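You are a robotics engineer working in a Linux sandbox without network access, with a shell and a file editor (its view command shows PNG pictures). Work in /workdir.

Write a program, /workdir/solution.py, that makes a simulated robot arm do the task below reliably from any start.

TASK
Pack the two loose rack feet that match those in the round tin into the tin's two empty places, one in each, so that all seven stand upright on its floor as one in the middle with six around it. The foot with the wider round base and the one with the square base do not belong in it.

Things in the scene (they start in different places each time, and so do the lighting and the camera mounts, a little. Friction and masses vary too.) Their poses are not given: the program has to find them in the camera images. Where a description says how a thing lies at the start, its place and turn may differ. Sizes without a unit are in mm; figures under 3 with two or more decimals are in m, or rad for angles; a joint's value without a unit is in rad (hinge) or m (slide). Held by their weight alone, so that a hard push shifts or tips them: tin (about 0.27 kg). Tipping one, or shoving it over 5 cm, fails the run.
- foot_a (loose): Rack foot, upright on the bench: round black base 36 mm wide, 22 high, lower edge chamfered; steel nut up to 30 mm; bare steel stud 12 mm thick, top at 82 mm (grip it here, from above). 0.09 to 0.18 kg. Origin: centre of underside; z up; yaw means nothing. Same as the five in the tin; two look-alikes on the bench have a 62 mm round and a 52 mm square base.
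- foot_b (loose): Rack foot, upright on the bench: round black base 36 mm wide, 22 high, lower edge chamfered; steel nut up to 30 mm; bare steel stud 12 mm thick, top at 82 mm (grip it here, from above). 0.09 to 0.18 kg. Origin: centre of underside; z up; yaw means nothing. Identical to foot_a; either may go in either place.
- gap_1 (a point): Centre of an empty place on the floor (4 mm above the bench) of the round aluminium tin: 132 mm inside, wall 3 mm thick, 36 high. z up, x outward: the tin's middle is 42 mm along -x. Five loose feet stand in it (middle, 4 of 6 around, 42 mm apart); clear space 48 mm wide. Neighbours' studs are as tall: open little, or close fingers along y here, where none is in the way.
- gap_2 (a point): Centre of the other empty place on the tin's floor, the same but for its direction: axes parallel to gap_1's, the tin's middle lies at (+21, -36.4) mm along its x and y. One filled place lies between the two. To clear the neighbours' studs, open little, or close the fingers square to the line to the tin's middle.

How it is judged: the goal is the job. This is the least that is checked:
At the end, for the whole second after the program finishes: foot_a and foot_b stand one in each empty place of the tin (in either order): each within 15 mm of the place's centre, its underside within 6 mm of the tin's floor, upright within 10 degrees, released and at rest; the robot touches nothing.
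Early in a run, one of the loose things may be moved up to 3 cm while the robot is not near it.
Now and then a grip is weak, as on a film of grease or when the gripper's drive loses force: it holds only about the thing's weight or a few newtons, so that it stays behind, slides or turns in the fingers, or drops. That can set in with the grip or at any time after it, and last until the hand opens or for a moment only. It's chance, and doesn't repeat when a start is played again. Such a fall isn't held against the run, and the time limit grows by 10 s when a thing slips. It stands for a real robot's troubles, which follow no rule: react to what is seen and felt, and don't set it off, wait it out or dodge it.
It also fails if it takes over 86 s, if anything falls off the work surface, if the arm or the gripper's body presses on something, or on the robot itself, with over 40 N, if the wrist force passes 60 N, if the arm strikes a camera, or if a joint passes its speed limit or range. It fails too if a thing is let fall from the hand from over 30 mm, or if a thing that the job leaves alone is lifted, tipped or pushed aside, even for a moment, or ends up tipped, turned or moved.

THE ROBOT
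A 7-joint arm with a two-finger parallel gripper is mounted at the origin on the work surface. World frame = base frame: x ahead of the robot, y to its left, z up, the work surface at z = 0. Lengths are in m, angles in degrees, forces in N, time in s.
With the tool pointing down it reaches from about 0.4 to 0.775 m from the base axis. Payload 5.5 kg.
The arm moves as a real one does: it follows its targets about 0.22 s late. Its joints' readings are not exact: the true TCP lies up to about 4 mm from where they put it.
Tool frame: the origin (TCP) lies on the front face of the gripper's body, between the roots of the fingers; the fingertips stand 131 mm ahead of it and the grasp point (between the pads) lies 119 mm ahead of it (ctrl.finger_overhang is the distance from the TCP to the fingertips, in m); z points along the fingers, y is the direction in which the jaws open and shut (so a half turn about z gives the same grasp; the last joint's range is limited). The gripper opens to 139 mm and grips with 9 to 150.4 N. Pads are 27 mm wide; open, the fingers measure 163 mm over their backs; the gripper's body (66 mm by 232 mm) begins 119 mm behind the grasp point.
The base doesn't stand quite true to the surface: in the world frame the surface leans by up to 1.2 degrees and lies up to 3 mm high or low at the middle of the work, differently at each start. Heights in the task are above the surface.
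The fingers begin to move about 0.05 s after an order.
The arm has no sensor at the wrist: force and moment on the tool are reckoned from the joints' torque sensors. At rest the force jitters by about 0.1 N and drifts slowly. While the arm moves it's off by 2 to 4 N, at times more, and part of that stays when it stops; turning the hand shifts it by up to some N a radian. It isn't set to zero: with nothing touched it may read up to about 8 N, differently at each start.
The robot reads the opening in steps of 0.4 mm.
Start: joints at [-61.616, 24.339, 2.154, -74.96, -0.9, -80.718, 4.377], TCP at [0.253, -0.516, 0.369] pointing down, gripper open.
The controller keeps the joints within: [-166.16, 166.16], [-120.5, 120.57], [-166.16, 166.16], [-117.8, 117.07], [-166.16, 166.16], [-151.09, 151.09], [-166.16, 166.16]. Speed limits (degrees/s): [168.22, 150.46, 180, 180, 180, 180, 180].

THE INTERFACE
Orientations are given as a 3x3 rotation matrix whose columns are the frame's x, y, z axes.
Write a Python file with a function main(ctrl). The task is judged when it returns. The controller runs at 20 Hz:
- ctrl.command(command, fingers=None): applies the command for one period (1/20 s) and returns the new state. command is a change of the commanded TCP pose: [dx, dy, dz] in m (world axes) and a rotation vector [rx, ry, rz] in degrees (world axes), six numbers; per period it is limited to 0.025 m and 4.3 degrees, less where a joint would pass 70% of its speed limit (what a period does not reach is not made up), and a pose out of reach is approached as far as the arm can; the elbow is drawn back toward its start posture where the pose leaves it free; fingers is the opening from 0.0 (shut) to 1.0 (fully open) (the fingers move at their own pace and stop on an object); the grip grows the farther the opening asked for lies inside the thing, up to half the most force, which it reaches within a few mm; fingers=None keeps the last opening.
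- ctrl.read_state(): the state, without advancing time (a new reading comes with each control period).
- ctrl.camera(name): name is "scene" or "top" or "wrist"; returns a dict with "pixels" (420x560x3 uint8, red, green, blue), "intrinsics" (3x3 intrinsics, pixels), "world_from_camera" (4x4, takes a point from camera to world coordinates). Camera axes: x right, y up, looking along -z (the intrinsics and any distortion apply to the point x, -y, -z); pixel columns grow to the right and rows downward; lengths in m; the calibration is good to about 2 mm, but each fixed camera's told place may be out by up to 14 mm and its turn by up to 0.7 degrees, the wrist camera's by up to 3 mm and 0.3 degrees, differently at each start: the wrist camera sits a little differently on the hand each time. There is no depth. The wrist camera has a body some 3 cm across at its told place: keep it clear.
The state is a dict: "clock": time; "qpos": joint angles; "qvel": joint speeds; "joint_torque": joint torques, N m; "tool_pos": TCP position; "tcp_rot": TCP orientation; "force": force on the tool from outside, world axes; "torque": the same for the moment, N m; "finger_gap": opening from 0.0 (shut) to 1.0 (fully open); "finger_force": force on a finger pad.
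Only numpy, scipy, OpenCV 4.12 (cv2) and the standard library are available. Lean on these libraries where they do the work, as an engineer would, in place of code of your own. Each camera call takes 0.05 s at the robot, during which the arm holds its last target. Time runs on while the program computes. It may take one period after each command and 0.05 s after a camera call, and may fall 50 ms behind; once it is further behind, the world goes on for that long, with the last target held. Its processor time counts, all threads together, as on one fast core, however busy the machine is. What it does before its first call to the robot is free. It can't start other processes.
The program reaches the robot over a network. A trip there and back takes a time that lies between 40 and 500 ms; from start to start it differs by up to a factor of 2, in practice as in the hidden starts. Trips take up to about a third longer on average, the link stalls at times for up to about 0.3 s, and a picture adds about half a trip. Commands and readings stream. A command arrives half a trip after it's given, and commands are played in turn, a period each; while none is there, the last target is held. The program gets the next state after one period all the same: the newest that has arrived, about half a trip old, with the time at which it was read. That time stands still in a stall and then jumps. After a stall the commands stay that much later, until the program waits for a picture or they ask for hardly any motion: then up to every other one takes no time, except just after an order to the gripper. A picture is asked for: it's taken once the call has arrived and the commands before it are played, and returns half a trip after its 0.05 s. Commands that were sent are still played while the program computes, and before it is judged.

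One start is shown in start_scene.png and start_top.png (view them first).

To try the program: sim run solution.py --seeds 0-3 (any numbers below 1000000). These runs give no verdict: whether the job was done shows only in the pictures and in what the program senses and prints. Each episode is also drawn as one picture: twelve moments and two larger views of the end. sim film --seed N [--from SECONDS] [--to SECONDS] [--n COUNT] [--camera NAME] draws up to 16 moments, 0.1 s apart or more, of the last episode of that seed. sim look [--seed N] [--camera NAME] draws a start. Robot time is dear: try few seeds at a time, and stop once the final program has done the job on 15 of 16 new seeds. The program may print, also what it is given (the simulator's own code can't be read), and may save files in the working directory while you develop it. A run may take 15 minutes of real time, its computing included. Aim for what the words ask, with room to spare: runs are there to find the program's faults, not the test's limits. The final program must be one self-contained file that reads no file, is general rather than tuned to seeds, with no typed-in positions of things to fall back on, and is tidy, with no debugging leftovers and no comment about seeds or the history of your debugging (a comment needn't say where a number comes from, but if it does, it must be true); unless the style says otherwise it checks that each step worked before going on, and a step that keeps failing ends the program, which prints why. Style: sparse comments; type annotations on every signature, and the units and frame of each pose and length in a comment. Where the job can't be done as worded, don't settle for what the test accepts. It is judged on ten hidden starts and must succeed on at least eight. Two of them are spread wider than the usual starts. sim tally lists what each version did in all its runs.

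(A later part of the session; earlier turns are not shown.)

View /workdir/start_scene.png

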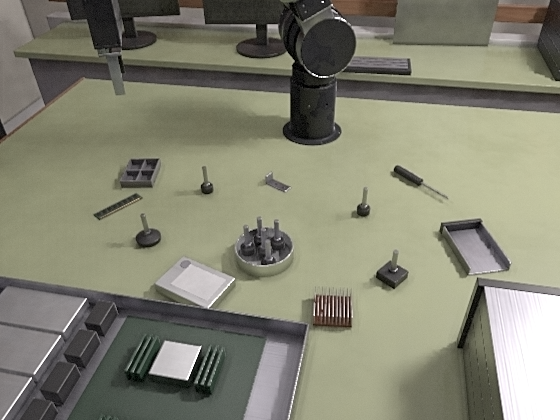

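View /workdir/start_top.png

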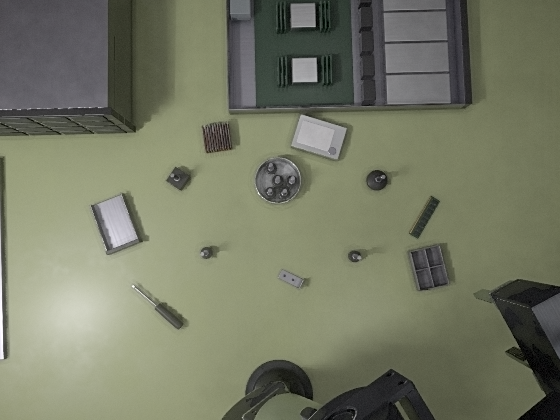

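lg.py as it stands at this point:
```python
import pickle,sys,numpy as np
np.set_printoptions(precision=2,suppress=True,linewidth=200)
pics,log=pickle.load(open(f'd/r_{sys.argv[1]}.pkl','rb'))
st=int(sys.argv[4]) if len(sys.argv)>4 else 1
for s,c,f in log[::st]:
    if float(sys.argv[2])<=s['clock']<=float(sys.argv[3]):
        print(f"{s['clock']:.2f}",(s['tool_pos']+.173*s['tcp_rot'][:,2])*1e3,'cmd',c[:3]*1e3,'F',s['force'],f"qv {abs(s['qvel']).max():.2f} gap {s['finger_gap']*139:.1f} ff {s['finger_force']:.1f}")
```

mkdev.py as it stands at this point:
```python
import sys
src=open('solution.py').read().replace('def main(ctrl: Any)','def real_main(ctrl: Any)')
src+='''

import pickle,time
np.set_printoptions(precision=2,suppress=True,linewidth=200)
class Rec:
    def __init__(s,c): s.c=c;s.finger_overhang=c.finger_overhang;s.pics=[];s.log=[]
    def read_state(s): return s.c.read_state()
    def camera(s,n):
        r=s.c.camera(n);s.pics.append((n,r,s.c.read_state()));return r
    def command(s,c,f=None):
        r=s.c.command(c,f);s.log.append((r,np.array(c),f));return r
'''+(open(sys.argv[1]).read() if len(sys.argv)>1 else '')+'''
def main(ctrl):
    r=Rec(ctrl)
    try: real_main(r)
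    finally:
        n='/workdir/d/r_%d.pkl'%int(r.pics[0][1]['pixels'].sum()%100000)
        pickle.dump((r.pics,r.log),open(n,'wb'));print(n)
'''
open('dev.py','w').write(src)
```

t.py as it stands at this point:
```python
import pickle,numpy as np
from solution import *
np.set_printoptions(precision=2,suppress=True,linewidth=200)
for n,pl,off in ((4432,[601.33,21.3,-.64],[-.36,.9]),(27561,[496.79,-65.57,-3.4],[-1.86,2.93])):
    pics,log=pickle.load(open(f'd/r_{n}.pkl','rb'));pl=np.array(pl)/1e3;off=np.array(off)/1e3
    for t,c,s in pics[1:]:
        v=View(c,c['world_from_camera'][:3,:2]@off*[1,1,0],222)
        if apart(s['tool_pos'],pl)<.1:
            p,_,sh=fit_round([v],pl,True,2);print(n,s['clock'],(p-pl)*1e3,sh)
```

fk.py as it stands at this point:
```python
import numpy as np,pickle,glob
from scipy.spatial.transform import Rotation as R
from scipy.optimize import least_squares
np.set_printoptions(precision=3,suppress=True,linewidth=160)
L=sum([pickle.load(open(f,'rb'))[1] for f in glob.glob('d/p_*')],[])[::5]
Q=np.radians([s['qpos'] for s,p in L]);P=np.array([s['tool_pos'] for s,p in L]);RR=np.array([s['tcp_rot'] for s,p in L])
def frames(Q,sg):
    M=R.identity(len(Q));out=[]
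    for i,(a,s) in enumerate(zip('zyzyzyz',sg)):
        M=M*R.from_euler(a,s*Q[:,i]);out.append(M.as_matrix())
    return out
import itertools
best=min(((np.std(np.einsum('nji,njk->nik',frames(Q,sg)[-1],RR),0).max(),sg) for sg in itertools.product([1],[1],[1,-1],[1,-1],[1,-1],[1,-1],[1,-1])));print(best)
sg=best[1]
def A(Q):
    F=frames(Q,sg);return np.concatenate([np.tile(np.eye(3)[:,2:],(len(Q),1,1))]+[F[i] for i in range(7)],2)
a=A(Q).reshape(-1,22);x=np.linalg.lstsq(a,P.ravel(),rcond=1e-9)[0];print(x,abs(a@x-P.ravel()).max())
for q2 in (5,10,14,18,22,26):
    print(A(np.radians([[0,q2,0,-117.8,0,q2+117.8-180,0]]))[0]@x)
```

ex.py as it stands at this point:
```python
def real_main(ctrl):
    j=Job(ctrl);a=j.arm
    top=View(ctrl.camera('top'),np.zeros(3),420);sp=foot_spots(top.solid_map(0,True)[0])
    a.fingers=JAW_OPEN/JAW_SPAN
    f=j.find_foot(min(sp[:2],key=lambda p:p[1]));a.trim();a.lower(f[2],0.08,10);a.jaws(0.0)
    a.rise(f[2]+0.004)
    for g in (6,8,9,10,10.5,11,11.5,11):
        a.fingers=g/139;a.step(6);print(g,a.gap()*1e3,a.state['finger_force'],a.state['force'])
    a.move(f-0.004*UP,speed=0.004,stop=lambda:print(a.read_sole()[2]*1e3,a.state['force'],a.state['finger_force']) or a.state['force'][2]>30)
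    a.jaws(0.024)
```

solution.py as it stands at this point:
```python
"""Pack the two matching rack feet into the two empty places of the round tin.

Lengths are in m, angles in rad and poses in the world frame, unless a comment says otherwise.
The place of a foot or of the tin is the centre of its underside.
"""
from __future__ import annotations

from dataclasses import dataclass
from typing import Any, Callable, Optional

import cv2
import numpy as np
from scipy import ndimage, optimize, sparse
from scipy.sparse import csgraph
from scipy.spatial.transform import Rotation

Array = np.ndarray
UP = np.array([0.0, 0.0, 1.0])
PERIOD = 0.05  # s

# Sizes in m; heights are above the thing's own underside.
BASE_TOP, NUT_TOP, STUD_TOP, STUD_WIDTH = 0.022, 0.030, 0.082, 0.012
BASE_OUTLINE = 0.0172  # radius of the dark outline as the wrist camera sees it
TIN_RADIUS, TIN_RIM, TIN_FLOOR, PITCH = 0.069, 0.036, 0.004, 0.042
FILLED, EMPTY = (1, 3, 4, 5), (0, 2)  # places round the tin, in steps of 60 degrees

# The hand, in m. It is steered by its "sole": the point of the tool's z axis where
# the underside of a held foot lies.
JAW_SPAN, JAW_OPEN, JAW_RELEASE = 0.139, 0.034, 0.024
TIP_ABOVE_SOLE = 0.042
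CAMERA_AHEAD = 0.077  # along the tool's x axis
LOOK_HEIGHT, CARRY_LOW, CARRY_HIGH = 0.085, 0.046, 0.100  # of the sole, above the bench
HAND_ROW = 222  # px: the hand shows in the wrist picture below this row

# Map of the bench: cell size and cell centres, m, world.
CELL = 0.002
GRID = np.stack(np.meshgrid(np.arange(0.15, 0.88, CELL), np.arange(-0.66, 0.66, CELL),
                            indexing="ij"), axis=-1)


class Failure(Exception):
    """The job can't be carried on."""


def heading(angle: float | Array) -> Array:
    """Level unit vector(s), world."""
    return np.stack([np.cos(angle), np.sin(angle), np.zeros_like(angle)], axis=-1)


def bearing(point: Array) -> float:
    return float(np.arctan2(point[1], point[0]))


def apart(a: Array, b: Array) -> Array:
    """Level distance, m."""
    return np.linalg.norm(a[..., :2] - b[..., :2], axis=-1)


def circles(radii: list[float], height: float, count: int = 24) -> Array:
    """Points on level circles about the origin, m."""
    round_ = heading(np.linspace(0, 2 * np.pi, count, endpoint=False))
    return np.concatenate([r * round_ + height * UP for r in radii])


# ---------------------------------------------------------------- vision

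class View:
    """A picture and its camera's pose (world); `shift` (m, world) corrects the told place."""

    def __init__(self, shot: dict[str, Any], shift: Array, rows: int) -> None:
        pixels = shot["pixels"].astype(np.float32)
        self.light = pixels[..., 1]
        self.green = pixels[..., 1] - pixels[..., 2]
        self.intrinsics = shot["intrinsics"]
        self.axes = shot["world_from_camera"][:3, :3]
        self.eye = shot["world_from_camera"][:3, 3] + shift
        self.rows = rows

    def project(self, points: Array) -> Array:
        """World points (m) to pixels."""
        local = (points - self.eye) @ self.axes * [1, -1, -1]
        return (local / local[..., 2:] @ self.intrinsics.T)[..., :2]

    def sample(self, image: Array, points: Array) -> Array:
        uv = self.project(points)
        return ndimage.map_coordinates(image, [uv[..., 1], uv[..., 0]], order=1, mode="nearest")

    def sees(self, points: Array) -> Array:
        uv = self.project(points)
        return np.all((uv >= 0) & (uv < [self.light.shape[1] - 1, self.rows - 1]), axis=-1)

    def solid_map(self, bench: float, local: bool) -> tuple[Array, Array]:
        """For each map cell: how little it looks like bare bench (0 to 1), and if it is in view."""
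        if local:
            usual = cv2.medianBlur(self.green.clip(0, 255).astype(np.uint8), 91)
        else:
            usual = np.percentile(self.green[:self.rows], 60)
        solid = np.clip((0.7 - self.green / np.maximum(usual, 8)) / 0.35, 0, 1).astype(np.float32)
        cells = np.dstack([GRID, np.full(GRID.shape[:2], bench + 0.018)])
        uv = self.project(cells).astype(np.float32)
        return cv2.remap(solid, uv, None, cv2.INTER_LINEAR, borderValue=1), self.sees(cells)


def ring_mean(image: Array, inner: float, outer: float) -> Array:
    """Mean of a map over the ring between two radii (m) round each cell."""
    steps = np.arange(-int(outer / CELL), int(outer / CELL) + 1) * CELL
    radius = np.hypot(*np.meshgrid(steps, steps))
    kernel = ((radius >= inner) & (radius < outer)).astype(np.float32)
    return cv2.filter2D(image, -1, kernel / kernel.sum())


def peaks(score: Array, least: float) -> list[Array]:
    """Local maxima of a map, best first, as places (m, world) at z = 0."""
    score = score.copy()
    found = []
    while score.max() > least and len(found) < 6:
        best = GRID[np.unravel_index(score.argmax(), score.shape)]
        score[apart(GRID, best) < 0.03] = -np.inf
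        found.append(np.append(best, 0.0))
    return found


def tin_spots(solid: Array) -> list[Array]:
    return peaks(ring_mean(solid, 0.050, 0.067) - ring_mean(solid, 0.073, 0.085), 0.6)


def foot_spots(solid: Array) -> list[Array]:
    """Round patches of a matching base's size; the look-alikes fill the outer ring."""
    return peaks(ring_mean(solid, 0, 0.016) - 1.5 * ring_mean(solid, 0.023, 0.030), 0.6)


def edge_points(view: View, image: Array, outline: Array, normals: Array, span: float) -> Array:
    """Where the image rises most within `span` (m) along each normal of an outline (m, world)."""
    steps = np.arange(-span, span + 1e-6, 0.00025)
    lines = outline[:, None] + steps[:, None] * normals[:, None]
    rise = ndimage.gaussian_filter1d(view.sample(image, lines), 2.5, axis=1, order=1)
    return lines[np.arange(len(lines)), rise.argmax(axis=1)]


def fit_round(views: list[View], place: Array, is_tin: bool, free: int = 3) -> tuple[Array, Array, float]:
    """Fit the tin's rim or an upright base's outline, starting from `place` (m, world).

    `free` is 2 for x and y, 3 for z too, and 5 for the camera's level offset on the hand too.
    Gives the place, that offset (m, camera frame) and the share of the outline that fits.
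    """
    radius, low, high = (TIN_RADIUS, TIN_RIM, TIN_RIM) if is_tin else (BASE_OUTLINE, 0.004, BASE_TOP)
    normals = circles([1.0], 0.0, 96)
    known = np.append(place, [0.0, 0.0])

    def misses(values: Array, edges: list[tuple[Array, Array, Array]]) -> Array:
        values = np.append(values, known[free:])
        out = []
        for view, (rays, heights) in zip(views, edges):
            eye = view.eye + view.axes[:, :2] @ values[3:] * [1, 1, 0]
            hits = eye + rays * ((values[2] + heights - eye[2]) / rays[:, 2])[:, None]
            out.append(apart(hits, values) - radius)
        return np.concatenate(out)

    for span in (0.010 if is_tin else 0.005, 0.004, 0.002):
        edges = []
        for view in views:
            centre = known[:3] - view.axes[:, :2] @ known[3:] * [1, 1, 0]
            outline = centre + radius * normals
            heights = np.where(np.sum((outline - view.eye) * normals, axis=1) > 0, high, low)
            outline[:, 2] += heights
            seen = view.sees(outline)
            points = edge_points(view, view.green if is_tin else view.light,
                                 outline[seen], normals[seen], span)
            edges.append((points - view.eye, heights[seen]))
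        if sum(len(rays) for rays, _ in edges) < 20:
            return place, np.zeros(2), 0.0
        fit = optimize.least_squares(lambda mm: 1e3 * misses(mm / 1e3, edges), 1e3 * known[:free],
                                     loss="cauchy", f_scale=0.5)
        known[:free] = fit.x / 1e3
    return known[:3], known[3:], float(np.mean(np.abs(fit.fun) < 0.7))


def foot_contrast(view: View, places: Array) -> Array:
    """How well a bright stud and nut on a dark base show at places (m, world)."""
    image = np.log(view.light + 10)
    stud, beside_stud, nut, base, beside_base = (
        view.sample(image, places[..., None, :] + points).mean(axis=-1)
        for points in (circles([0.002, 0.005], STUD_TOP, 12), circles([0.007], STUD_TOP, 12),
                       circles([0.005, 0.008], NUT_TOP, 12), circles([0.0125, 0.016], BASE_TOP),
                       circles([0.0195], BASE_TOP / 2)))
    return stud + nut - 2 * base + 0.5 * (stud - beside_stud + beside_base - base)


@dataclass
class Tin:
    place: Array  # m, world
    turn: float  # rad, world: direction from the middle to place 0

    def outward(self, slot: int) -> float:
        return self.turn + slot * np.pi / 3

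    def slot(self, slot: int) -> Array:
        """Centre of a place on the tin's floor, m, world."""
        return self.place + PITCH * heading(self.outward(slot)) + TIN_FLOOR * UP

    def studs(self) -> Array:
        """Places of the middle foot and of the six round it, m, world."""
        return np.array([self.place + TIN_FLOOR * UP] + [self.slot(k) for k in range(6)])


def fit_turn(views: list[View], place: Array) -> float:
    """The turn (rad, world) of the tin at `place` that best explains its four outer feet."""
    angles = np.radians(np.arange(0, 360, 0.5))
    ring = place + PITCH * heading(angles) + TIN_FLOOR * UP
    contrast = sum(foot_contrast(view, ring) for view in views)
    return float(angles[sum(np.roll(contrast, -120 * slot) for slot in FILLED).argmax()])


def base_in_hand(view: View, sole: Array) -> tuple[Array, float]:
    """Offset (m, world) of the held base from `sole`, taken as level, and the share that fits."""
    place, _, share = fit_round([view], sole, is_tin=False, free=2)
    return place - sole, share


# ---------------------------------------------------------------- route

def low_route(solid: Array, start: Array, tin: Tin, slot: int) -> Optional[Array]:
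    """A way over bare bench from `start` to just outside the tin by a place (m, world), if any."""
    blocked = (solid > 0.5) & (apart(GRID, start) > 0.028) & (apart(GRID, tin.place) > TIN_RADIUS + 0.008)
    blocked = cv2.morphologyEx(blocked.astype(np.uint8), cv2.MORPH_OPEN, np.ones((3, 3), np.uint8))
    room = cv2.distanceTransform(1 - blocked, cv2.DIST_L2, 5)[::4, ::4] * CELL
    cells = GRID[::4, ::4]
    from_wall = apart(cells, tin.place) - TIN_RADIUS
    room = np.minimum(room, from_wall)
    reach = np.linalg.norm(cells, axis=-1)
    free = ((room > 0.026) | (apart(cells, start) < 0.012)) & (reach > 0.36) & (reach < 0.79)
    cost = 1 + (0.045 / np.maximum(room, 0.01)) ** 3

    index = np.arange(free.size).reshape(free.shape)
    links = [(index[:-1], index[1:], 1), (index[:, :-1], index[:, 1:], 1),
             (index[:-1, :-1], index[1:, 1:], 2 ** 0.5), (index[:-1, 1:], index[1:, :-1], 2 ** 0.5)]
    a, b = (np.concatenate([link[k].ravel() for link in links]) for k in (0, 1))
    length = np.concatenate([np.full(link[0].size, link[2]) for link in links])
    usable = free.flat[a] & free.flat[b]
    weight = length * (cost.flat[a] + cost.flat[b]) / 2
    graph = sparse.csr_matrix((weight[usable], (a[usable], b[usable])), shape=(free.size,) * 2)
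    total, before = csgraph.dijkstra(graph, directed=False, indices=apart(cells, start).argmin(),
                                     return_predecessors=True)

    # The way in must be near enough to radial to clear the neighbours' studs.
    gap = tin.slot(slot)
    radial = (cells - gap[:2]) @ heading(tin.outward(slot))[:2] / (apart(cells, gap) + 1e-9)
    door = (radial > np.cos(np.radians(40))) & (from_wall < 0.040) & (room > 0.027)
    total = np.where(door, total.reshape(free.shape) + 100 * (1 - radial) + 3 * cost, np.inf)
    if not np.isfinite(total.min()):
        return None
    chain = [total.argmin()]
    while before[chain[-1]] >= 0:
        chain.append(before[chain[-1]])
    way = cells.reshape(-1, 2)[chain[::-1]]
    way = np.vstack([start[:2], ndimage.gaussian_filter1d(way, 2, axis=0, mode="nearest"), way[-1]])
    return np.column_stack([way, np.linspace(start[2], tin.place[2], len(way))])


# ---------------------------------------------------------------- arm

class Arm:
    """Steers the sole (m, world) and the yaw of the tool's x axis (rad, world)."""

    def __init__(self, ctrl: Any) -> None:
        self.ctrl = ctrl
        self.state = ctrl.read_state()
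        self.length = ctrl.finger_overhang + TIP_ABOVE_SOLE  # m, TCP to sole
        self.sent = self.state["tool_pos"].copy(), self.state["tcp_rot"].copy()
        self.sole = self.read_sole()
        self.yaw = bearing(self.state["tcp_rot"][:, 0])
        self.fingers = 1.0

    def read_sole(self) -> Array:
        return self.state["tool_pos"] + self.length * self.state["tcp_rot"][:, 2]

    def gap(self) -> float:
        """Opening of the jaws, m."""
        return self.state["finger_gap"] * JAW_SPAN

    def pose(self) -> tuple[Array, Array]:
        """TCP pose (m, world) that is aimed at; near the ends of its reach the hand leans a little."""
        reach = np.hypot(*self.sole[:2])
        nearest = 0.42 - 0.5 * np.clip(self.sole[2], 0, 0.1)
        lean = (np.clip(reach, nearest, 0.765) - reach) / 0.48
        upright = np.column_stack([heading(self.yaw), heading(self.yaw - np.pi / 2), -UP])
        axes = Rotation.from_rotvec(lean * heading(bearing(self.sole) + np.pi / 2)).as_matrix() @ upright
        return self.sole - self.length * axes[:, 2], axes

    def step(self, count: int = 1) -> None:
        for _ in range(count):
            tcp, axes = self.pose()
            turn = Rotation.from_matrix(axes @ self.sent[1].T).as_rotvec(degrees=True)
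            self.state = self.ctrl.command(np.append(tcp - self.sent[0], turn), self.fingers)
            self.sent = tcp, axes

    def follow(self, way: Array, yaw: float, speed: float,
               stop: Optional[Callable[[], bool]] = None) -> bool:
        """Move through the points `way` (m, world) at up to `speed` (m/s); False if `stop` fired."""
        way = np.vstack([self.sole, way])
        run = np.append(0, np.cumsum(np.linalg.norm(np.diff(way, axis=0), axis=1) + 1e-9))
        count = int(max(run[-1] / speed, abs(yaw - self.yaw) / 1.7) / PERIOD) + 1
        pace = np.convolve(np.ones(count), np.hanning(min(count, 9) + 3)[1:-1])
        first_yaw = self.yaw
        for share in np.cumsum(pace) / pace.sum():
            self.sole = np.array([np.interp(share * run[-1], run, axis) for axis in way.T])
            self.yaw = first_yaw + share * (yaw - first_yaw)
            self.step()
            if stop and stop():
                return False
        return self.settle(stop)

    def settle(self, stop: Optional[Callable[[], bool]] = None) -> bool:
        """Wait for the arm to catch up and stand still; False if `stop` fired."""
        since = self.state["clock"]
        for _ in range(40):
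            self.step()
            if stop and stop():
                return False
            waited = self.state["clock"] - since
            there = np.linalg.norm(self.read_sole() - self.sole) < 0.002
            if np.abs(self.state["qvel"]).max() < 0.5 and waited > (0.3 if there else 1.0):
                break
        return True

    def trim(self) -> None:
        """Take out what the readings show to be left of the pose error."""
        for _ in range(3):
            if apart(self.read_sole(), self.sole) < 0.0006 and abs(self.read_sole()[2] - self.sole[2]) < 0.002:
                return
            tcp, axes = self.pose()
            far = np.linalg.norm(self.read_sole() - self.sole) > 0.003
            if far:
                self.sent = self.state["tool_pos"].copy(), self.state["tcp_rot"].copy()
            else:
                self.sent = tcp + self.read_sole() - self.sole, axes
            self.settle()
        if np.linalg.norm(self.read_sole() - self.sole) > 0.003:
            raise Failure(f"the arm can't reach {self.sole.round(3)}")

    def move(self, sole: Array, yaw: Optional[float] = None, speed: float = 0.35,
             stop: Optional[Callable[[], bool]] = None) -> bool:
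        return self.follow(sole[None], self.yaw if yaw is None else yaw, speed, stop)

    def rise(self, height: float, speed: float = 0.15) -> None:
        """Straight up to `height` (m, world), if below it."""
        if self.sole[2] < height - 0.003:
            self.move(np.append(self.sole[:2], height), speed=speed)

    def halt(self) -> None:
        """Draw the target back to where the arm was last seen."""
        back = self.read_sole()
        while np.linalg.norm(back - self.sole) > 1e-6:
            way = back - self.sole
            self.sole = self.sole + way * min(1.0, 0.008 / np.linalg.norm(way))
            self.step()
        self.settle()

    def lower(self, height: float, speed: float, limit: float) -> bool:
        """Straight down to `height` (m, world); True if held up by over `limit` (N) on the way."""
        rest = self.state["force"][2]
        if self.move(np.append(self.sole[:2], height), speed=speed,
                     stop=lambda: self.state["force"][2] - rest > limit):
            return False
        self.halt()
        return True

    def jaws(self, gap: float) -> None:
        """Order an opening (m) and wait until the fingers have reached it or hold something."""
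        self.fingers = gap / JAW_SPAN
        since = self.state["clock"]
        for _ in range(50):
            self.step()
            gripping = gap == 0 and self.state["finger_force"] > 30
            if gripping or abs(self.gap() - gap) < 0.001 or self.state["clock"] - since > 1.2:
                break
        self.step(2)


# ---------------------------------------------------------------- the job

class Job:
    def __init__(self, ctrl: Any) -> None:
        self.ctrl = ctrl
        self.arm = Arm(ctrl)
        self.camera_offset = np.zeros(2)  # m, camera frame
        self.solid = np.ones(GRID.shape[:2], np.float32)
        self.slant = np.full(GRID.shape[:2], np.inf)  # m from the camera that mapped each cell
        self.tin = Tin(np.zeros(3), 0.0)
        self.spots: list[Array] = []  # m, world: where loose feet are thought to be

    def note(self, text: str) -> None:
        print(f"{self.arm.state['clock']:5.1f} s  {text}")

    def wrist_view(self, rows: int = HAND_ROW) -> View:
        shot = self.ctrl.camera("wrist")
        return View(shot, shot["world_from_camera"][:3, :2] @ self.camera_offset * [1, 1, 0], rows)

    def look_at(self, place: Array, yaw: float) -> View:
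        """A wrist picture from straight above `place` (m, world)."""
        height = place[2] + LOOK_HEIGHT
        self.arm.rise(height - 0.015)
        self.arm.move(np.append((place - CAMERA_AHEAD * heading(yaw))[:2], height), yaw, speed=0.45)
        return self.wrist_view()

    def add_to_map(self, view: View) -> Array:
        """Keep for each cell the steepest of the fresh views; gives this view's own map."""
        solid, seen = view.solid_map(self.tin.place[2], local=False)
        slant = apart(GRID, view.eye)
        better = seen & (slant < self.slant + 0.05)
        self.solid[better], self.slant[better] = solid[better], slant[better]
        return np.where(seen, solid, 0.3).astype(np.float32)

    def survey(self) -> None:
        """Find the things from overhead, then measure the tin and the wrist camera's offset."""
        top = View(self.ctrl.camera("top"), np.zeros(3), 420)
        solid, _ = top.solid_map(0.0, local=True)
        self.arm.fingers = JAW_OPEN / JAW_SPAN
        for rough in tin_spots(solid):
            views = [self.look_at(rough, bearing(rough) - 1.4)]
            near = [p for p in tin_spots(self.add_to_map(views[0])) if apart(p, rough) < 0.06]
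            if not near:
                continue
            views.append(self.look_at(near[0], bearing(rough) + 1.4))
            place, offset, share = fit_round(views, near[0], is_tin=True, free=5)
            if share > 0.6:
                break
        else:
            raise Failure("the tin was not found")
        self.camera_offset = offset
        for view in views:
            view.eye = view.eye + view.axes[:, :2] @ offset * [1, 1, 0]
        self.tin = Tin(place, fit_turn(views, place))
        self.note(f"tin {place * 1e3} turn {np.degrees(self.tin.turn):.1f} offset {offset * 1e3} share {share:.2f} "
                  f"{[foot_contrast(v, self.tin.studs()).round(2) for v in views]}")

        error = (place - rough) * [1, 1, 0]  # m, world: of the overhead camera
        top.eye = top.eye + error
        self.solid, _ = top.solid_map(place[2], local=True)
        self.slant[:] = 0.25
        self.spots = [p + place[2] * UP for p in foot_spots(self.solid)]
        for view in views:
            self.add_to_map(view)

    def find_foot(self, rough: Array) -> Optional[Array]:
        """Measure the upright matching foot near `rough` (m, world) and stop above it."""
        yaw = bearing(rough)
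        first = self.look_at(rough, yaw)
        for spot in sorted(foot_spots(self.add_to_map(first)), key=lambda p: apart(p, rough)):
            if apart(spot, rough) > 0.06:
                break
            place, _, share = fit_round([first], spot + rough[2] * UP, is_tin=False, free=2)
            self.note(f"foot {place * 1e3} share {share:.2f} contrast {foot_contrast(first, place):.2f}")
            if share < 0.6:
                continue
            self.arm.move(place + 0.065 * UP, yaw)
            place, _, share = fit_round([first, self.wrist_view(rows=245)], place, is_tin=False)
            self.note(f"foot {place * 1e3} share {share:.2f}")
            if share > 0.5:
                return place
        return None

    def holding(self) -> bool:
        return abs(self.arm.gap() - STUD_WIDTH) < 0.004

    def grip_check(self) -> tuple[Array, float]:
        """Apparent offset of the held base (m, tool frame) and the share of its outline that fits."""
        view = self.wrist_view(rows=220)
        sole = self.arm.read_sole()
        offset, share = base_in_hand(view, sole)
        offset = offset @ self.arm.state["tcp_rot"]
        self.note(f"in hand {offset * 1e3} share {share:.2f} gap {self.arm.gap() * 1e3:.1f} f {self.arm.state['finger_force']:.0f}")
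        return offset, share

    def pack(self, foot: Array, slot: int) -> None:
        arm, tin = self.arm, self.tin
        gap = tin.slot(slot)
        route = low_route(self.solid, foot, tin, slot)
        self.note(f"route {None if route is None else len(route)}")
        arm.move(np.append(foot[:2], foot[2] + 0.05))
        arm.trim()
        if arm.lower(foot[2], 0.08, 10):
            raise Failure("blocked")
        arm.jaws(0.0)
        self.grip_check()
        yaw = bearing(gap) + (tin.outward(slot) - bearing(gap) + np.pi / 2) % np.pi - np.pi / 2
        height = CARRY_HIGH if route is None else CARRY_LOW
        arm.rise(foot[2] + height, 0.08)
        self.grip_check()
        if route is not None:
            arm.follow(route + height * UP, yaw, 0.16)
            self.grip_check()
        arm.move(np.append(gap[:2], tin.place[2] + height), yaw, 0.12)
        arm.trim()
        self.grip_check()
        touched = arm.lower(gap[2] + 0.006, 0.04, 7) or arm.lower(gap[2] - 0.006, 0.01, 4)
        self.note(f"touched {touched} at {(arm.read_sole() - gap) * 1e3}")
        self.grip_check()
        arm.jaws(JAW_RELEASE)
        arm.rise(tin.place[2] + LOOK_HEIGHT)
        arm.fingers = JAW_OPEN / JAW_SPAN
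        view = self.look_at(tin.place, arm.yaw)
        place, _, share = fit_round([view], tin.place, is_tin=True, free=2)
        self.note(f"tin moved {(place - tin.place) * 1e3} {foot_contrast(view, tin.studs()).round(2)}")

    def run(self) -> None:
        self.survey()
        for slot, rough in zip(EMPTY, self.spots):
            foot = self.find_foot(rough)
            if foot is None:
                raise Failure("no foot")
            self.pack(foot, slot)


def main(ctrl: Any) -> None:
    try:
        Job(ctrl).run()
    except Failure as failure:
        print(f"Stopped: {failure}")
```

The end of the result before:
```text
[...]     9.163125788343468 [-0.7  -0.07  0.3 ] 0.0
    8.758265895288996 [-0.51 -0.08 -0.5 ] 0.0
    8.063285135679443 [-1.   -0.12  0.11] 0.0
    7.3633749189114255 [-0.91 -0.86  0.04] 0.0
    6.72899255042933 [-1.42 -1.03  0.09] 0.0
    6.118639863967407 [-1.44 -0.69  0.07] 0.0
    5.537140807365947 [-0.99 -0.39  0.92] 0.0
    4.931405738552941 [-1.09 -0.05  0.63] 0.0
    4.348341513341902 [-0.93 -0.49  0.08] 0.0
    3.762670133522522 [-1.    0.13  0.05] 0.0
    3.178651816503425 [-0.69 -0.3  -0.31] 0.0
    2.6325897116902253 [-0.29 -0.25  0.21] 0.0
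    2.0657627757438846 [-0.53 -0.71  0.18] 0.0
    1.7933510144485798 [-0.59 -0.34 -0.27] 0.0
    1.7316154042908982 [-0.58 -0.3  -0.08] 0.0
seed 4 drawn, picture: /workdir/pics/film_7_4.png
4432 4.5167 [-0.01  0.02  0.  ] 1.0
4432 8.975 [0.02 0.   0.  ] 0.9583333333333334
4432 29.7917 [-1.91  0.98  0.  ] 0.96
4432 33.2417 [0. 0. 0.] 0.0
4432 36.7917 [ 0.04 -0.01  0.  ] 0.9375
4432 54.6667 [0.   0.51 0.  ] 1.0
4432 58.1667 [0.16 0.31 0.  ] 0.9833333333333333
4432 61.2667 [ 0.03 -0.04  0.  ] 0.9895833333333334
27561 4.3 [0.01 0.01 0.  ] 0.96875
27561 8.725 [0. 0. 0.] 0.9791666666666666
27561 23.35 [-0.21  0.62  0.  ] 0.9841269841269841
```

```bash
cd /workdir; sim film --seed 4 --from 2 --to 11 --n 12 --camera wrist; f=$(ls -t d/r_* | head -1); n=${f#d/r_}; n=${n%.pkl}; python3 lg.py $n 6 11 2
```

```text
picture: /workdir/pics/part_0_4.png
6.05 [ 443.12 -349.26   65.07] cmd [0. 0. 0.] F [-1.1  -0.34 -0.42] qv 0.54 gap 34.1 ff 0.0
6.16 [ 443.14 -349.25   65.07] cmd [0. 0. 0.] F [-1.11 -0.37 -0.49] qv 0.57 gap 34.1 ff 0.0
6.62 [ 443.11 -349.27   65.05] cmd [ 0.    0.   -0.06] F [-1.16 -0.52 -0.36] qv 0.28 gap 34.1 ff 0.0
6.72 [ 443.12 -349.26   65.05] cmd [ 0.    0.   -0.68] F [-1.04 -0.65 -0.45] qv 0.16 gap 34.1 ff 0.0
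6.82 [ 443.1  -349.25   65.03] cmd [ 0.    0.   -1.99] F [-0.83 -0.5  -0.35] qv 0.20 gap 34.1 ff 0.0
6.92 [ 442.94 -349.16   64.8 ] cmd [ 0.    0.   -3.29] F [-0.62 -0.92 -0.11] qv 0.55 gap 34.1 ff 0.0
7.02 [ 443.43 -349.52   63.64] cmd [ 0.    0.   -3.91] F [-1.15 -0.84  0.53] qv 4.20 gap 34.1 ff 0.0
7.12 [ 443.61 -349.62   59.94] cmd [ 0.    0.   -3.97] F [-0.44 -1.05  0.16] qv 6.52 gap 34.1 ff 0.0
7.21 [ 443.41 -349.45   54.45] cmd [ 0.    0.   -3.97] F [-1.   -0.85  0.4 ] qv 8.34 gap 34.1 ff 0.0
7.32 [ 443.17 -349.25   46.47] cmd [ 0.    0.   -3.97] F [-0.6  -0.98 -0.02] qv 9.55 gap 34.1 ff 0.0
7.42 [ 443.03 -349.15   38.65] cmd [ 0.   0.  -3.7] F [-1.88 -1.08 -0.45] qv 9.99 gap 34.1 ff 0.0
7.52 [ 442.99 -349.14   30.89] cmd [ 0.    0.   -2.69] F [-2.1  -0.54 -0.55] qv 9.63 gap 34.1 ff 0.0
7.62 [ 443.03 -349.17   23.5 ] cmd [ 0.    0.   -1.28] F [-0.72 -1.   -0.52] qv 9.28 gap 34.1 ff 0.0
7.72 [ 443.02 -349.16   16.58] cmd [ 0.    0.   -0.27] F [-0.48 -0.88 -0.43] qv 7.94 gap 34.1 ff 0.0
7.82 [ 442.87 -349.04   11.02] cmd [0. 0. 0.] F [ 0.07 -1.16 -0.92] qv 5.43 gap 34.1 ff 0.0
7.91 [ 442.81 -349.04    7.88] cmd [0. 0. 0.] F [-0.81 -0.19 -0.38] qv 3.10 gap 34.1 ff 0.0
8.02 [ 443.03 -349.21    6.43] cmd [0. 0. 0.] F [-0.97  0.01 -0.27] qv 1.20 gap 34.1 ff 0.0
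8.12 [ 443.26 -349.38    6.16] cmd [0. 0. 0.] F [-0.82 -0.18 -0.57] qv 0.59 gap 34.1 ff 0.0
8.22 [ 443.35 -349.44    6.05] cmd [0. 0. 0.] F [-0.63  0.32 -0.67] qv 0.45 gap 34.1 ff 0.0
8.32 [ 443.26 -349.36    5.84] cmd [0. 0. 0.] F [-0.79  0.37 -0.37] qv 0.33 gap 34.1 ff 0.0
8.42 [ 443.17 -349.22    5.62] cmd [0. 0. 0.] F [-0.23  0.43 -0.26] qv 0.31 gap 15.8 ff 0.2
8.52 [ 443.02 -349.16    5.46] cmd [0. 0. 0.] F [-0.53 -0.01 -0.67] qv 0.49 gap 1.8 ff 0.1
8.62 [ 442.87 -349.13    5.38] cmd [0. 0. 0.] F [-0.31 -0.48 -0.42] qv 0.31 gap 0.4 ff 0.1
8.72 [ 442.78 -349.09    5.32] cmd [0. 0. 2.] F [-0.33 -0.71 -0.4 ] qv 0.28 gap 0.4 ff 0.1
8.82 [ 442.71 -349.03    5.26] cmd [0. 0. 0.] F [-0.27 -1.31 -0.24] qv 0.25 gap 0.4 ff 0.2
8.91 [ 443.01 -349.2     5.45] cmd [0. 0. 0.] F [-0.6  -1.04 -0.04] qv 0.87 gap 0.4 ff 0.0
9.02 [ 442.91 -349.08    6.36] cmd [0. 0. 0.] F [-0.8  -0.87 -0.76] qv 2.24 gap 0.4 ff 0.0
9.12 [ 442.93 -349.15    7.67] cmd [0. 0. 0.] F [-0.77 -0.86  0.07] qv 1.13 gap 0.4 ff 0.0
9.22 [ 443.11 -349.26    8.72] cmd [0. 0. 0.] F [-1.1  -0.35  0.36] qv 0.62 gap 0.4 ff 0.0
9.32 [ 443.15 -349.28    9.17] cmd [0. 0. 0.] F [-1.49 -1.07 -0.45] qv 0.34 gap 0.4 ff 0.0
9.43 [ 443.13 -349.26    9.32] cmd [0. 0. 0.] F [-1.63 -1.   -0.29] qv 0.29 gap 0.7 ff 0.0
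9.52 [ 443.12 -349.24    9.37] cmd [0. 0. 0.] F [-1.41 -1.12 -0.1 ] qv 0.15 gap 5.1 ff 0.0
9.62 [ 443.13 -349.27    9.43] cmd [0. 0. 0.] F [-1.42 -1.36 -0.09] qv 0.23 gap 5.9 ff 0.0
9.72 [ 443.14 -349.27    9.49] cmd [0. 0. 0.] F [-1.19 -1.3  -0.3 ] qv 0.20 gap 5.9 ff 0.0
9.82 [ 443.15 -349.3     9.56] cmd [0. 0. 0.] F [-0.88 -1.53 -0.31] qv 0.32 gap 7.7 ff 0.0
9.92 [ 443.17 -349.31    9.6 ] cmd [0. 0. 0.] F [-1.07 -1.39 -0.26] qv 0.22 gap 8.1 ff 0.0
10.02 [ 443.21 -349.32    9.65] cmd [0. 0. 0.] F [-1.   -1.36 -0.42] qv 0.17 gap 8.1 ff 0.0
10.12 [ 443.23 -349.34    9.7 ] cmd [0. 0. 0.] F [-1.04 -1.29 -0.48] qv 0.24 gap 8.8 ff 0.0
10.22 [ 443.24 -349.34    9.74] cmd [0. 0. 0.] F [-1.09 -1.09 -0.3 ] qv 0.20 gap 8.8 ff 0.0
10.32 [ 443.25 -349.36    9.79] cmd [0. 0. 0.] F [-1.24 -1.22 -0.35] qv 0.14 gap 9.2 ff 0.0
10.43 [ 443.28 -349.37    9.83] cmd [0. 0. 0.] F [-1.47 -1.34 -0.3 ] qv 0.21 gap 9.9 ff 0.0
10.51 [ 443.3  -349.39    9.87] cmd [0. 0. 0.] F [-1.52 -1.28 -0.04] qv 0.20 gap 9.9 ff 0.0
10.61 [ 443.32 -349.39    9.9 ] cmd [0. 0. 0.] F [-1.53 -1.02 -0.02] qv 0.19 gap 9.9 ff 0.0
10.72 [ 443.34 -349.41    9.95] cmd [0. 0. 0.] F [-1.6  -1.18 -0.36] qv 0.12 gap 10.3 ff 0.0
10.82 [ 443.32 -349.4     9.89] cmd [0. 0. 0.] F [-1.55 -1.11 -0.23] qv 0.19 gap 10.6 ff 0.0
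10.91 [ 443.23 -349.32    9.7 ] cmd [0. 0. 0.] F [-1.66 -0.55 -0.02] qv 0.30 gap 10.6 ff 0.0
```

View /workdir/pics/part_0_4.png

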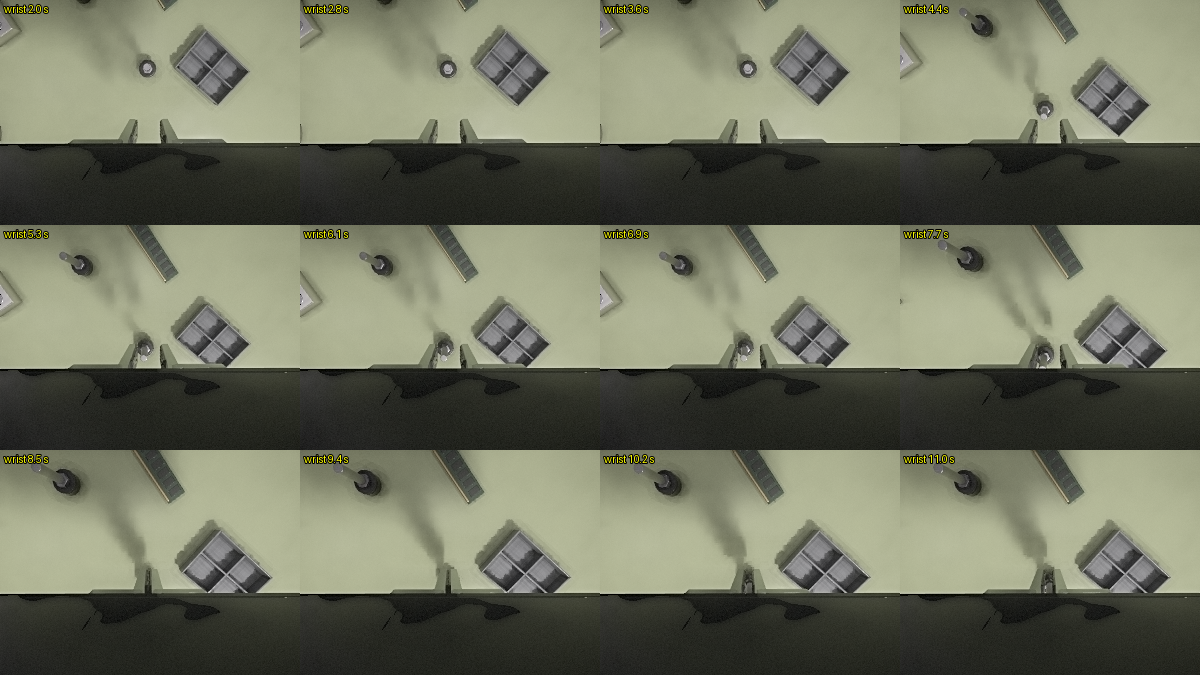

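```bash
cd /workdir; python3 - <<'E'
s=open('solution.py').read()
s=s.replace('''Gives the place, that offset (m, camera frame) and the share of the outline that fits.''','''Gives the place, that offset (m, camera frame) and the least share of a view's outline that fits.''')
s=s.replace('''edges: list[tuple[Array, Array, Array]]) -> Array:''','''edges: list[tuple[Array, Array]]) -> list[Array]:''')
s=s.replace('''        return np.concatenate(out)

''','''        return out

''')
s=s.replace("if sum(len(rays) for rays, _ in edges) < 20:","if min(len(rays) for rays, _ in edges) < 20:")
s=s.replace('''lambda mm: 1e3 * misses(mm / 1e3, edges), 1e3 * known[:free],
                                     loss''','''lambda mm: 1e3 * np.concatenate(misses(mm / 1e3, edges)),
                                     1e3 * known[:free], loss''')
s=s.replace("float(np.mean(np.abs(fit.fun) < 0.7))","min(np.mean(np.abs(m) < 0.0007) for m in misses(known[:free], edges))")
a=s.index("        since = self.state[\"clock\"]\n        for _ in range(40)");b=s.index("    def trim")
s=s[:a]+'''        since = self.state["clock"]
        for _ in range(40):
            clock, sole = self.state["clock"], self.read_sole()
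            self.step()
            if stop and stop():
                return False
            still = np.linalg.norm(self.read_sole() - sole) < 0.004 * (self.state["clock"] - clock)
            there = np.linalg.norm(self.read_sole() - self.sole) < 0.002
            if still and self.state["clock"] - since > (0.3 if there else 0.9):
                break
        return True

'''+s[b:]
s=s.replace('''self.arm.move(place + 0.065 * UP, yaw)
            place, _, share = fit_round([first, self.wrist_view(rows=245)], place, is_tin=False)''','''self.arm.move(place + 0.06 * UP - 0.02 * heading(yaw), yaw, speed=0.15)
            place, _, share = fit_round([first, self.wrist_view()], place, is_tin=False)''')
open('solution.py','w').write(s)
e=open('ex.py').read().replace("a.trim();a.lower(f[2],0.08,10);","a.move(f,speed=0.1);a.trim();")
open('ex.py','w').write(e)
E
python3 mkdev.py ex.py; sim run dev.py --seeds 5 | awk 'NR<16||NR%2==0'
```

```text
seed 5: ran (14.47 s, 0.17 s of it while the program computed)
  peaks (forces smoothed over 0.04 s; joint_speed as a share of its limit): {'wrist_N': 42.91, 'joint_speed': 0.23}
  printed:
      2.6 s  foot [ 578.72 -168.19    0.  ] share 0.83 contrast 1.69
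      4.6 s  foot [ 578.97 -167.92   -2.87] share 0.60
    6 10.636957462148525 75.06888136267662 [-0.88 -2.53 -2.02]
    8 10.636957462148525 75.06834536790848 [-0.57 -2.56 -1.83]
    9 10.636957462148525 75.06913349032402 [-1.12 -2.66 -1.66]
    10 11.003749098774335 46.29007078707218 [-0.37 -2.46 -0.92]
    10.5 11.370540735400146 31.542354226112366 [-0.38 -2.58 -0.85]
    11 11.370540735400146 19.562249779701233 [-0.44 -2.73 -1.  ]
    11.5 11.737332372025957 8.638130128383636 [-0.33 -2.71 -1.25]
    11 11.370540735400146 19.376973509788513 [-0.2  -2.53 -1.39]
    0.3326132645837532 [ 0.02 -2.76 -1.36] 19.473489224910736
    0.32733331494191886 [-0.44 -2.64 -1.27] 19.48616087436676
    0.3349856593967693 [-0.32 -2.65 -1.21] 19.489595890045166
    0.3315988350862109 [-0.32 -2.77 -1.04] 19.48858380317688
    0.32766531728295467 [-0.43 -2.76 -1.04] 19.4891095161438
    0.28271381366576365 [-0.41 -2.63 -1.02] 19.488545358181
    0.17543259314273252 [-0.11 -2.78 -1.2 ] 19.48932409286499
    -0.07539431750644421 [-0.04 -3.07 -1.57] 19.488856494426727
    -0.37401421463395534 [-0.18 -2.86 -1.62] 19.488953053951263
    -0.6641081448367225 [-0.24 -2.59 -2.15] 19.489572644233704
    -0.9807819183730304 [-0.65 -2.64 -1.89] 19.489522576332092
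    -1.2335024558879915 [-0.54 -2.48 -1.88] 19.48864996433258
    -1.6476949845806443 [-0.59 -2.62 -1.46] 19.48891907930374
    -2.2461590788253325 [-1.77 -3.08 -1.62] 19.48895663022995
    -2.6840704907282187 [-1.75 -3.06 -1.64] 19.489107728004456
    -3.108226221528315 [-1.09 -2.68 -1.28] 19.488794803619385
    -3.2916798818058703 [-1.63 -3.12  5.03] 19.536606073379517
    -3.355252798232428 [-2.52 -2.97  9.36] 19.734512250870466
    -3.4379984337735148 [-4.   -2.54 15.99] 20.078494548797607
    -3.4888624512591226 [-5.12 -1.79 21.38] 20.39091121405363
    -3.5352413703072516 [-6.2  -0.83 26.94] 20.626266337931156
    -3.571191889506969 [-7.84 -0.25 33.79] 20.849082575150533
seed 5 drawn, picture: /workdir/pics/film_8_5.png
```

```bash
cd /workdir; cat > t.py <<'E'
import pickle,numpy as np,glob,cv2,solution
from solution import *
np.set_printoptions(precision=2,suppress=True,linewidth=200)
ims=[];last=[]
oe=solution.edge_points
def ep(v,*a):
    r=oe(v,*a);last.append((v,r));return r
solution.edge_points=ep
for f in sorted(glob.glob('d/[rp]_*')):
    pics,log=pickle.load(open(f,'rb'))
    P=[(c,s) for t,c,s in pics if t in('wrist','foot')]
    for (c,s),(c2,s2) in zip(P,P[1:]):
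        if not(.2<s['finger_gap']<.4 and .2<s2['finger_gap']<.4 and .04<apart(s['tool_pos'],s2['tool_pos'])<.11 and s2['tool_pos'][2]<s['tool_pos'][2]-.01):continue
        v=View(c,np.zeros(3),222);v2=View(c2,np.zeros(3),240)
        so,seen=v.solid_map(0,False);sp=foot_spots(np.where(seen,so,.3).astype(np.float32));sp=min(sp,key=lambda p:apart(p,v.eye))
        p,_,sh=fit_round([v],sp,False,2);p2,_,sh2=fit_round([v,v2],p,False,3)
        print(f,(p-sp)*1e3,round(sh,2),p2*1e3,round(sh2,2))
        for (w,r),cc in zip(last[-2:],(c,c2)):
            u=w.project(p2+.022*UP).round().astype(int)-28
            i=cv2.resize(cc['pixels'][u[1]:u[1]+56,u[0]:u[0]+56,::-1],None,fx=5,fy=5,interpolation=cv2.INTER_CUBIC)
            for q in (w.project(r)-u+.5)*5-.5:cv2.circle(i,tuple(q.round().astype(int)),1,(0,0,255),-1)
            ims.append(i)
while len(ims)%6:ims.append(0*ims[0])
cv2.imwrite('m.png',np.vstack([np.hstack(ims[k:k+6]) for k in range(0,len(ims),6)]))
E
python3 t.py
```

View /workdir/m.png

```text
d/p_56586.pkl [-1.83 -0.61  0.  ] 1.0 [ 434.19 -332.61    2.84] 0.67
d/p_56586.pkl [-1.36  0.17  0.  ] 1.0 [ 630.58 -337.69    1.43] 0.61
d/p_70506.pkl [-0.13  1.42  0.  ] 1.0 [617.74 205.59   1.08] 0.77
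d/p_70506.pkl [ 0.44 -0.08  0.  ] 0.67 [ 544.52 -404.87   -9.95] 0.67
d/p_8604.pkl [2.67 2.8  0.  ] 0.96 [ 592.74 -222.94   -2.98] 0.65
d/p_8604.pkl [1.95 3.47 0.  ] 0.97 [515.79 409.42   1.7 ] 0.75
d/r_11214.pkl [-3.01 -0.91  0.  ] 0.98 [ 442.68 -348.84    5.42] 0.35
d/r_27561.pkl [-0.48  1.89  0.  ] 0.97 [617.37 206.08   1.85] 0.62
d/r_40213.pkl [-1.28 -0.19  0.  ] 0.83 [ 578.97 -167.92   -2.87] 0.6
d/r_4432.pkl [2.68 2.78 0.  ] 0.98 [ 592.73 -223.04   -2.18] 0.68
d/r_4432.pkl [1.69 3.64 0.  ] 0.93 [515.55 409.62   1.33] 0.79
```

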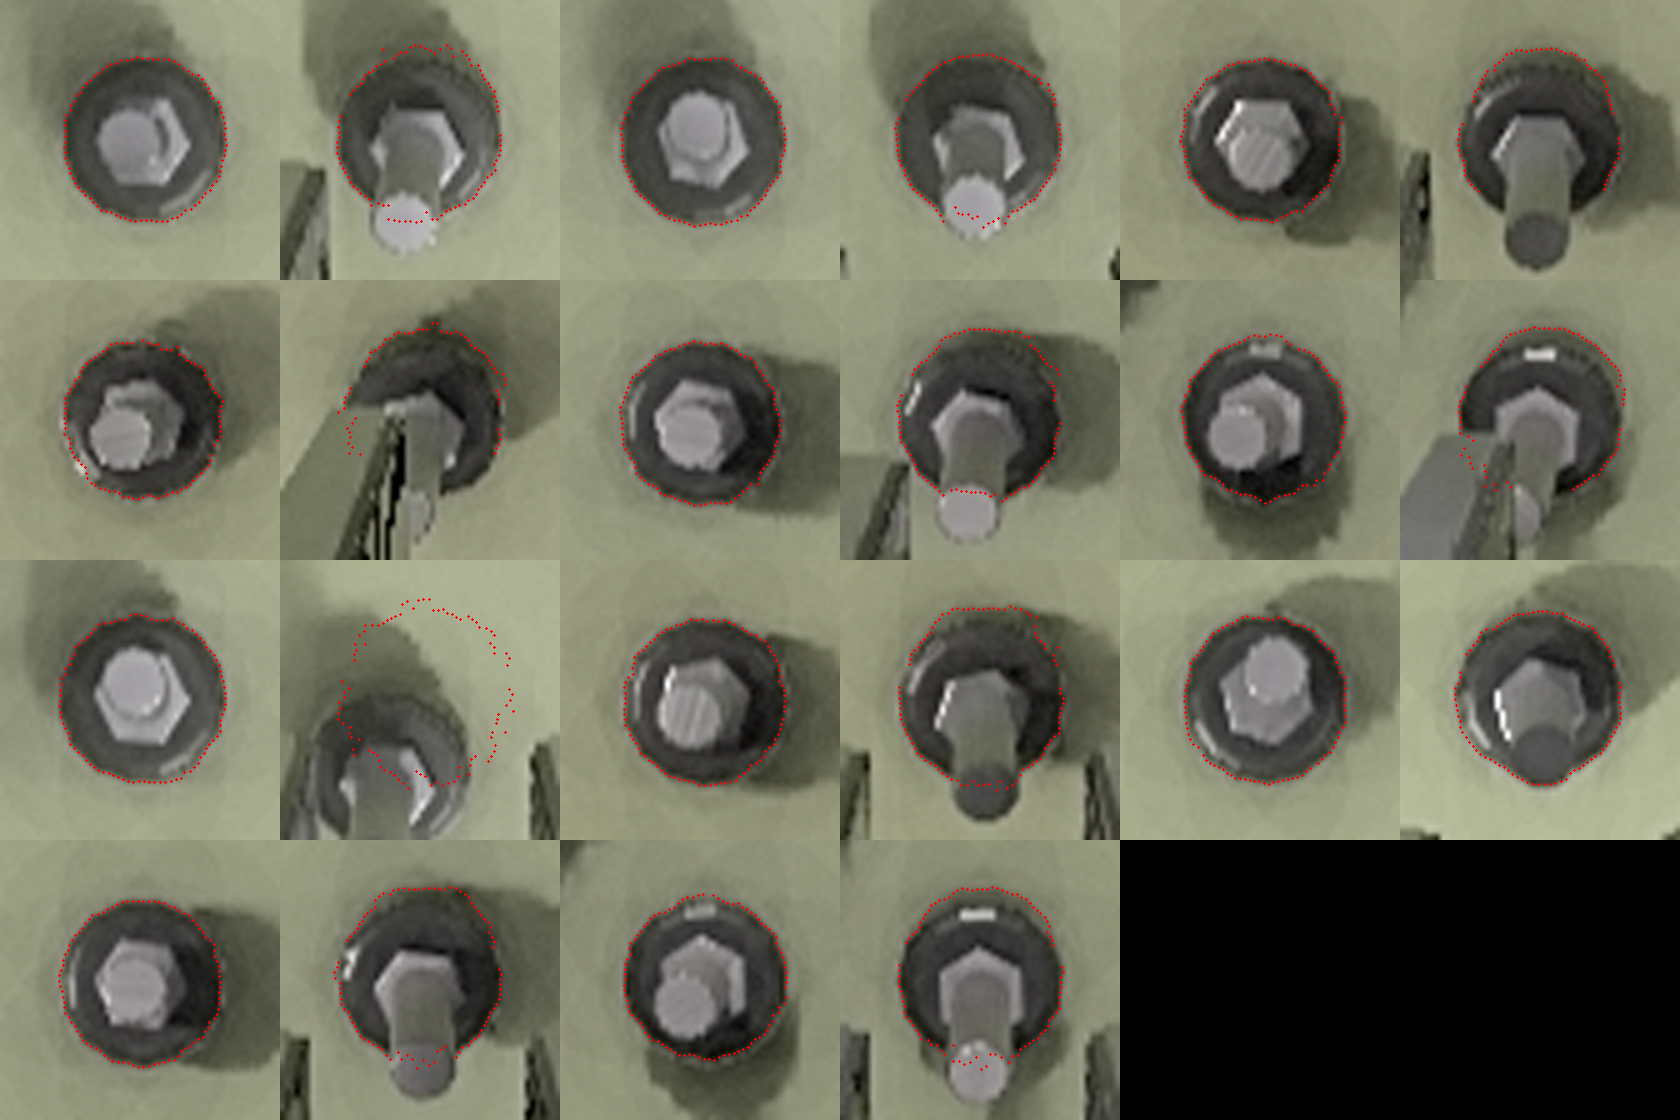

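```bash
cd /workdir; cat > t.py <<'E'
import pickle,numpy as np,glob,cv2,solution
from solution import *
np.set_printoptions(precision=2,suppress=True,linewidth=220)
for n,off in ((4432,[-.36,.9]),(27561,[-1.86,2.93])):
    pics,log=pickle.load(open(f'd/r_{n}.pkl','rb'));off=np.array(off)/1e3
    for t,c,s in pics[1:]:
        if s['finger_gap']>.13:continue
        v=View(c,c['world_from_camera'][:3,:2]@off*[1,1,0],222);R=s['tcp_rot'];sole=s['tool_pos']+.173*R[:,2]
        st=np.arange(-.008,.0101,.00025);out=[]
        for r,h,ang in((.017,.022,np.linspace(-.6,.6,15)),(.006,.082,np.pi+np.linspace(-.6,.6,9))):
            P=np.c_[r*np.cos(ang),r*np.sin(ang),-h+0*ang][:,None]+st[:,None]*[1,0,0]
            W=sole+P@R.T
            g=v.sample(v.green,W).mean(0);l=v.sample(v.light,W).mean(0);q=g/(l+10)
            d=ndimage.gaussian_filter1d(q,3,order=1)*(1 if h<.05 else -1);out+=[st[d.argmax()]*1e3,d.max()*100]
            if h<.05:pq=q[::4]
        print(n,round(s['clock'],1),np.array(out),pq)
E
python3 t.py
```

```text
4432 19.9 [-1.    0.7   0.75  1.76] [0.07 0.05 0.04 0.03 0.03 0.03 0.05 0.08 0.11 0.13 0.15 0.18 0.17 0.16 0.17 0.16 0.17 0.17 0.17]
4432 21.6 [-1.    0.92  0.75  1.8 ] [0.07 0.05 0.04 0.03 0.02 0.03 0.05 0.09 0.13 0.14 0.16 0.18 0.17 0.15 0.16 0.17 0.17 0.17 0.17]
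4432 26.5 [-0.75  0.56 -6.5   0.28] [0.05 0.04 0.03 0.02 0.02 0.02 0.03 0.05 0.07 0.09 0.1  0.13 0.14 0.14 0.15 0.16 0.17 0.17 0.17]
4432 29.8 [-1.25  0.18 -6.5   0.35] [0.04 0.03 0.03 0.02 0.02 0.02 0.03 0.03 0.04 0.04 0.03 0.02 0.01 0.01 0.01 0.   0.   0.   0.01]
4432 33.2 [ 8.25  0.75 -6.5   0.44] [0.01 0.01 0.01 0.01 0.01 0.01 0.01 0.01 0.02 0.01 0.01 0.01 0.01 0.02 0.03 0.04 0.07 0.1  0.13]
4432 44.7 [-0.75  0.8  -1.25  1.28] [0.06 0.05 0.04 0.03 0.03 0.02 0.04 0.07 0.1  0.12 0.14 0.16 0.16 0.15 0.16 0.17 0.17 0.17 0.17]
4432 46.5 [-1.    0.79 -1.    1.21] [0.06 0.04 0.04 0.03 0.02 0.02 0.04 0.07 0.11 0.12 0.14 0.16 0.15 0.15 0.16 0.17 0.17 0.17 0.17]
4432 51.4 [-1.    0.94  0.75  1.7 ] [0.04 0.03 0.03 0.02 0.02 0.03 0.04 0.08 0.12 0.13 0.15 0.17 0.16 0.15 0.16 0.16 0.17 0.17 0.17]
4432 54.7 [-6.25  0.03  0.75  1.7 ] [0.01 0.01 0.01 0.01 0.01 0.01 0.01 0.01 0.01 0.01 0.01 0.01 0.   0.   0.01 0.   0.   0.01 0.01]
4432 58.2 [-6.    0.06  0.75  1.57] [ 0.    0.    0.01  0.01  0.01  0.01  0.01  0.01  0.01  0.01  0.    0.    0.   -0.   -0.   -0.   -0.   -0.01 -0.01]
27561 15.4 [-1.    0.81  1.75  1.56] [0.09 0.07 0.06 0.05 0.04 0.05 0.06 0.1  0.13 0.15 0.17 0.19 0.19 0.18 0.18 0.18 0.18 0.18 0.18]
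27561 17.2 [-1.    0.85  1.75  1.43] [0.09 0.07 0.06 0.04 0.03 0.04 0.06 0.09 0.13 0.15 0.16 0.18 0.17 0.17 0.17 0.18 0.18 0.18 0.18]
27561 21.5 [-0.5   0.58  1.25  0.85] [0.05 0.04 0.04 0.04 0.04 0.04 0.05 0.07 0.1  0.11 0.14 0.16 0.15 0.15 0.16 0.17 0.18 0.18 0.18]
27561 23.4 [-6.25  0.06  1.25  0.92] [0.02 0.02 0.02 0.02 0.03 0.02 0.03 0.03 0.03 0.03 0.02 0.02 0.01 0.01 0.01 0.01 0.01 0.01 0.01]
```

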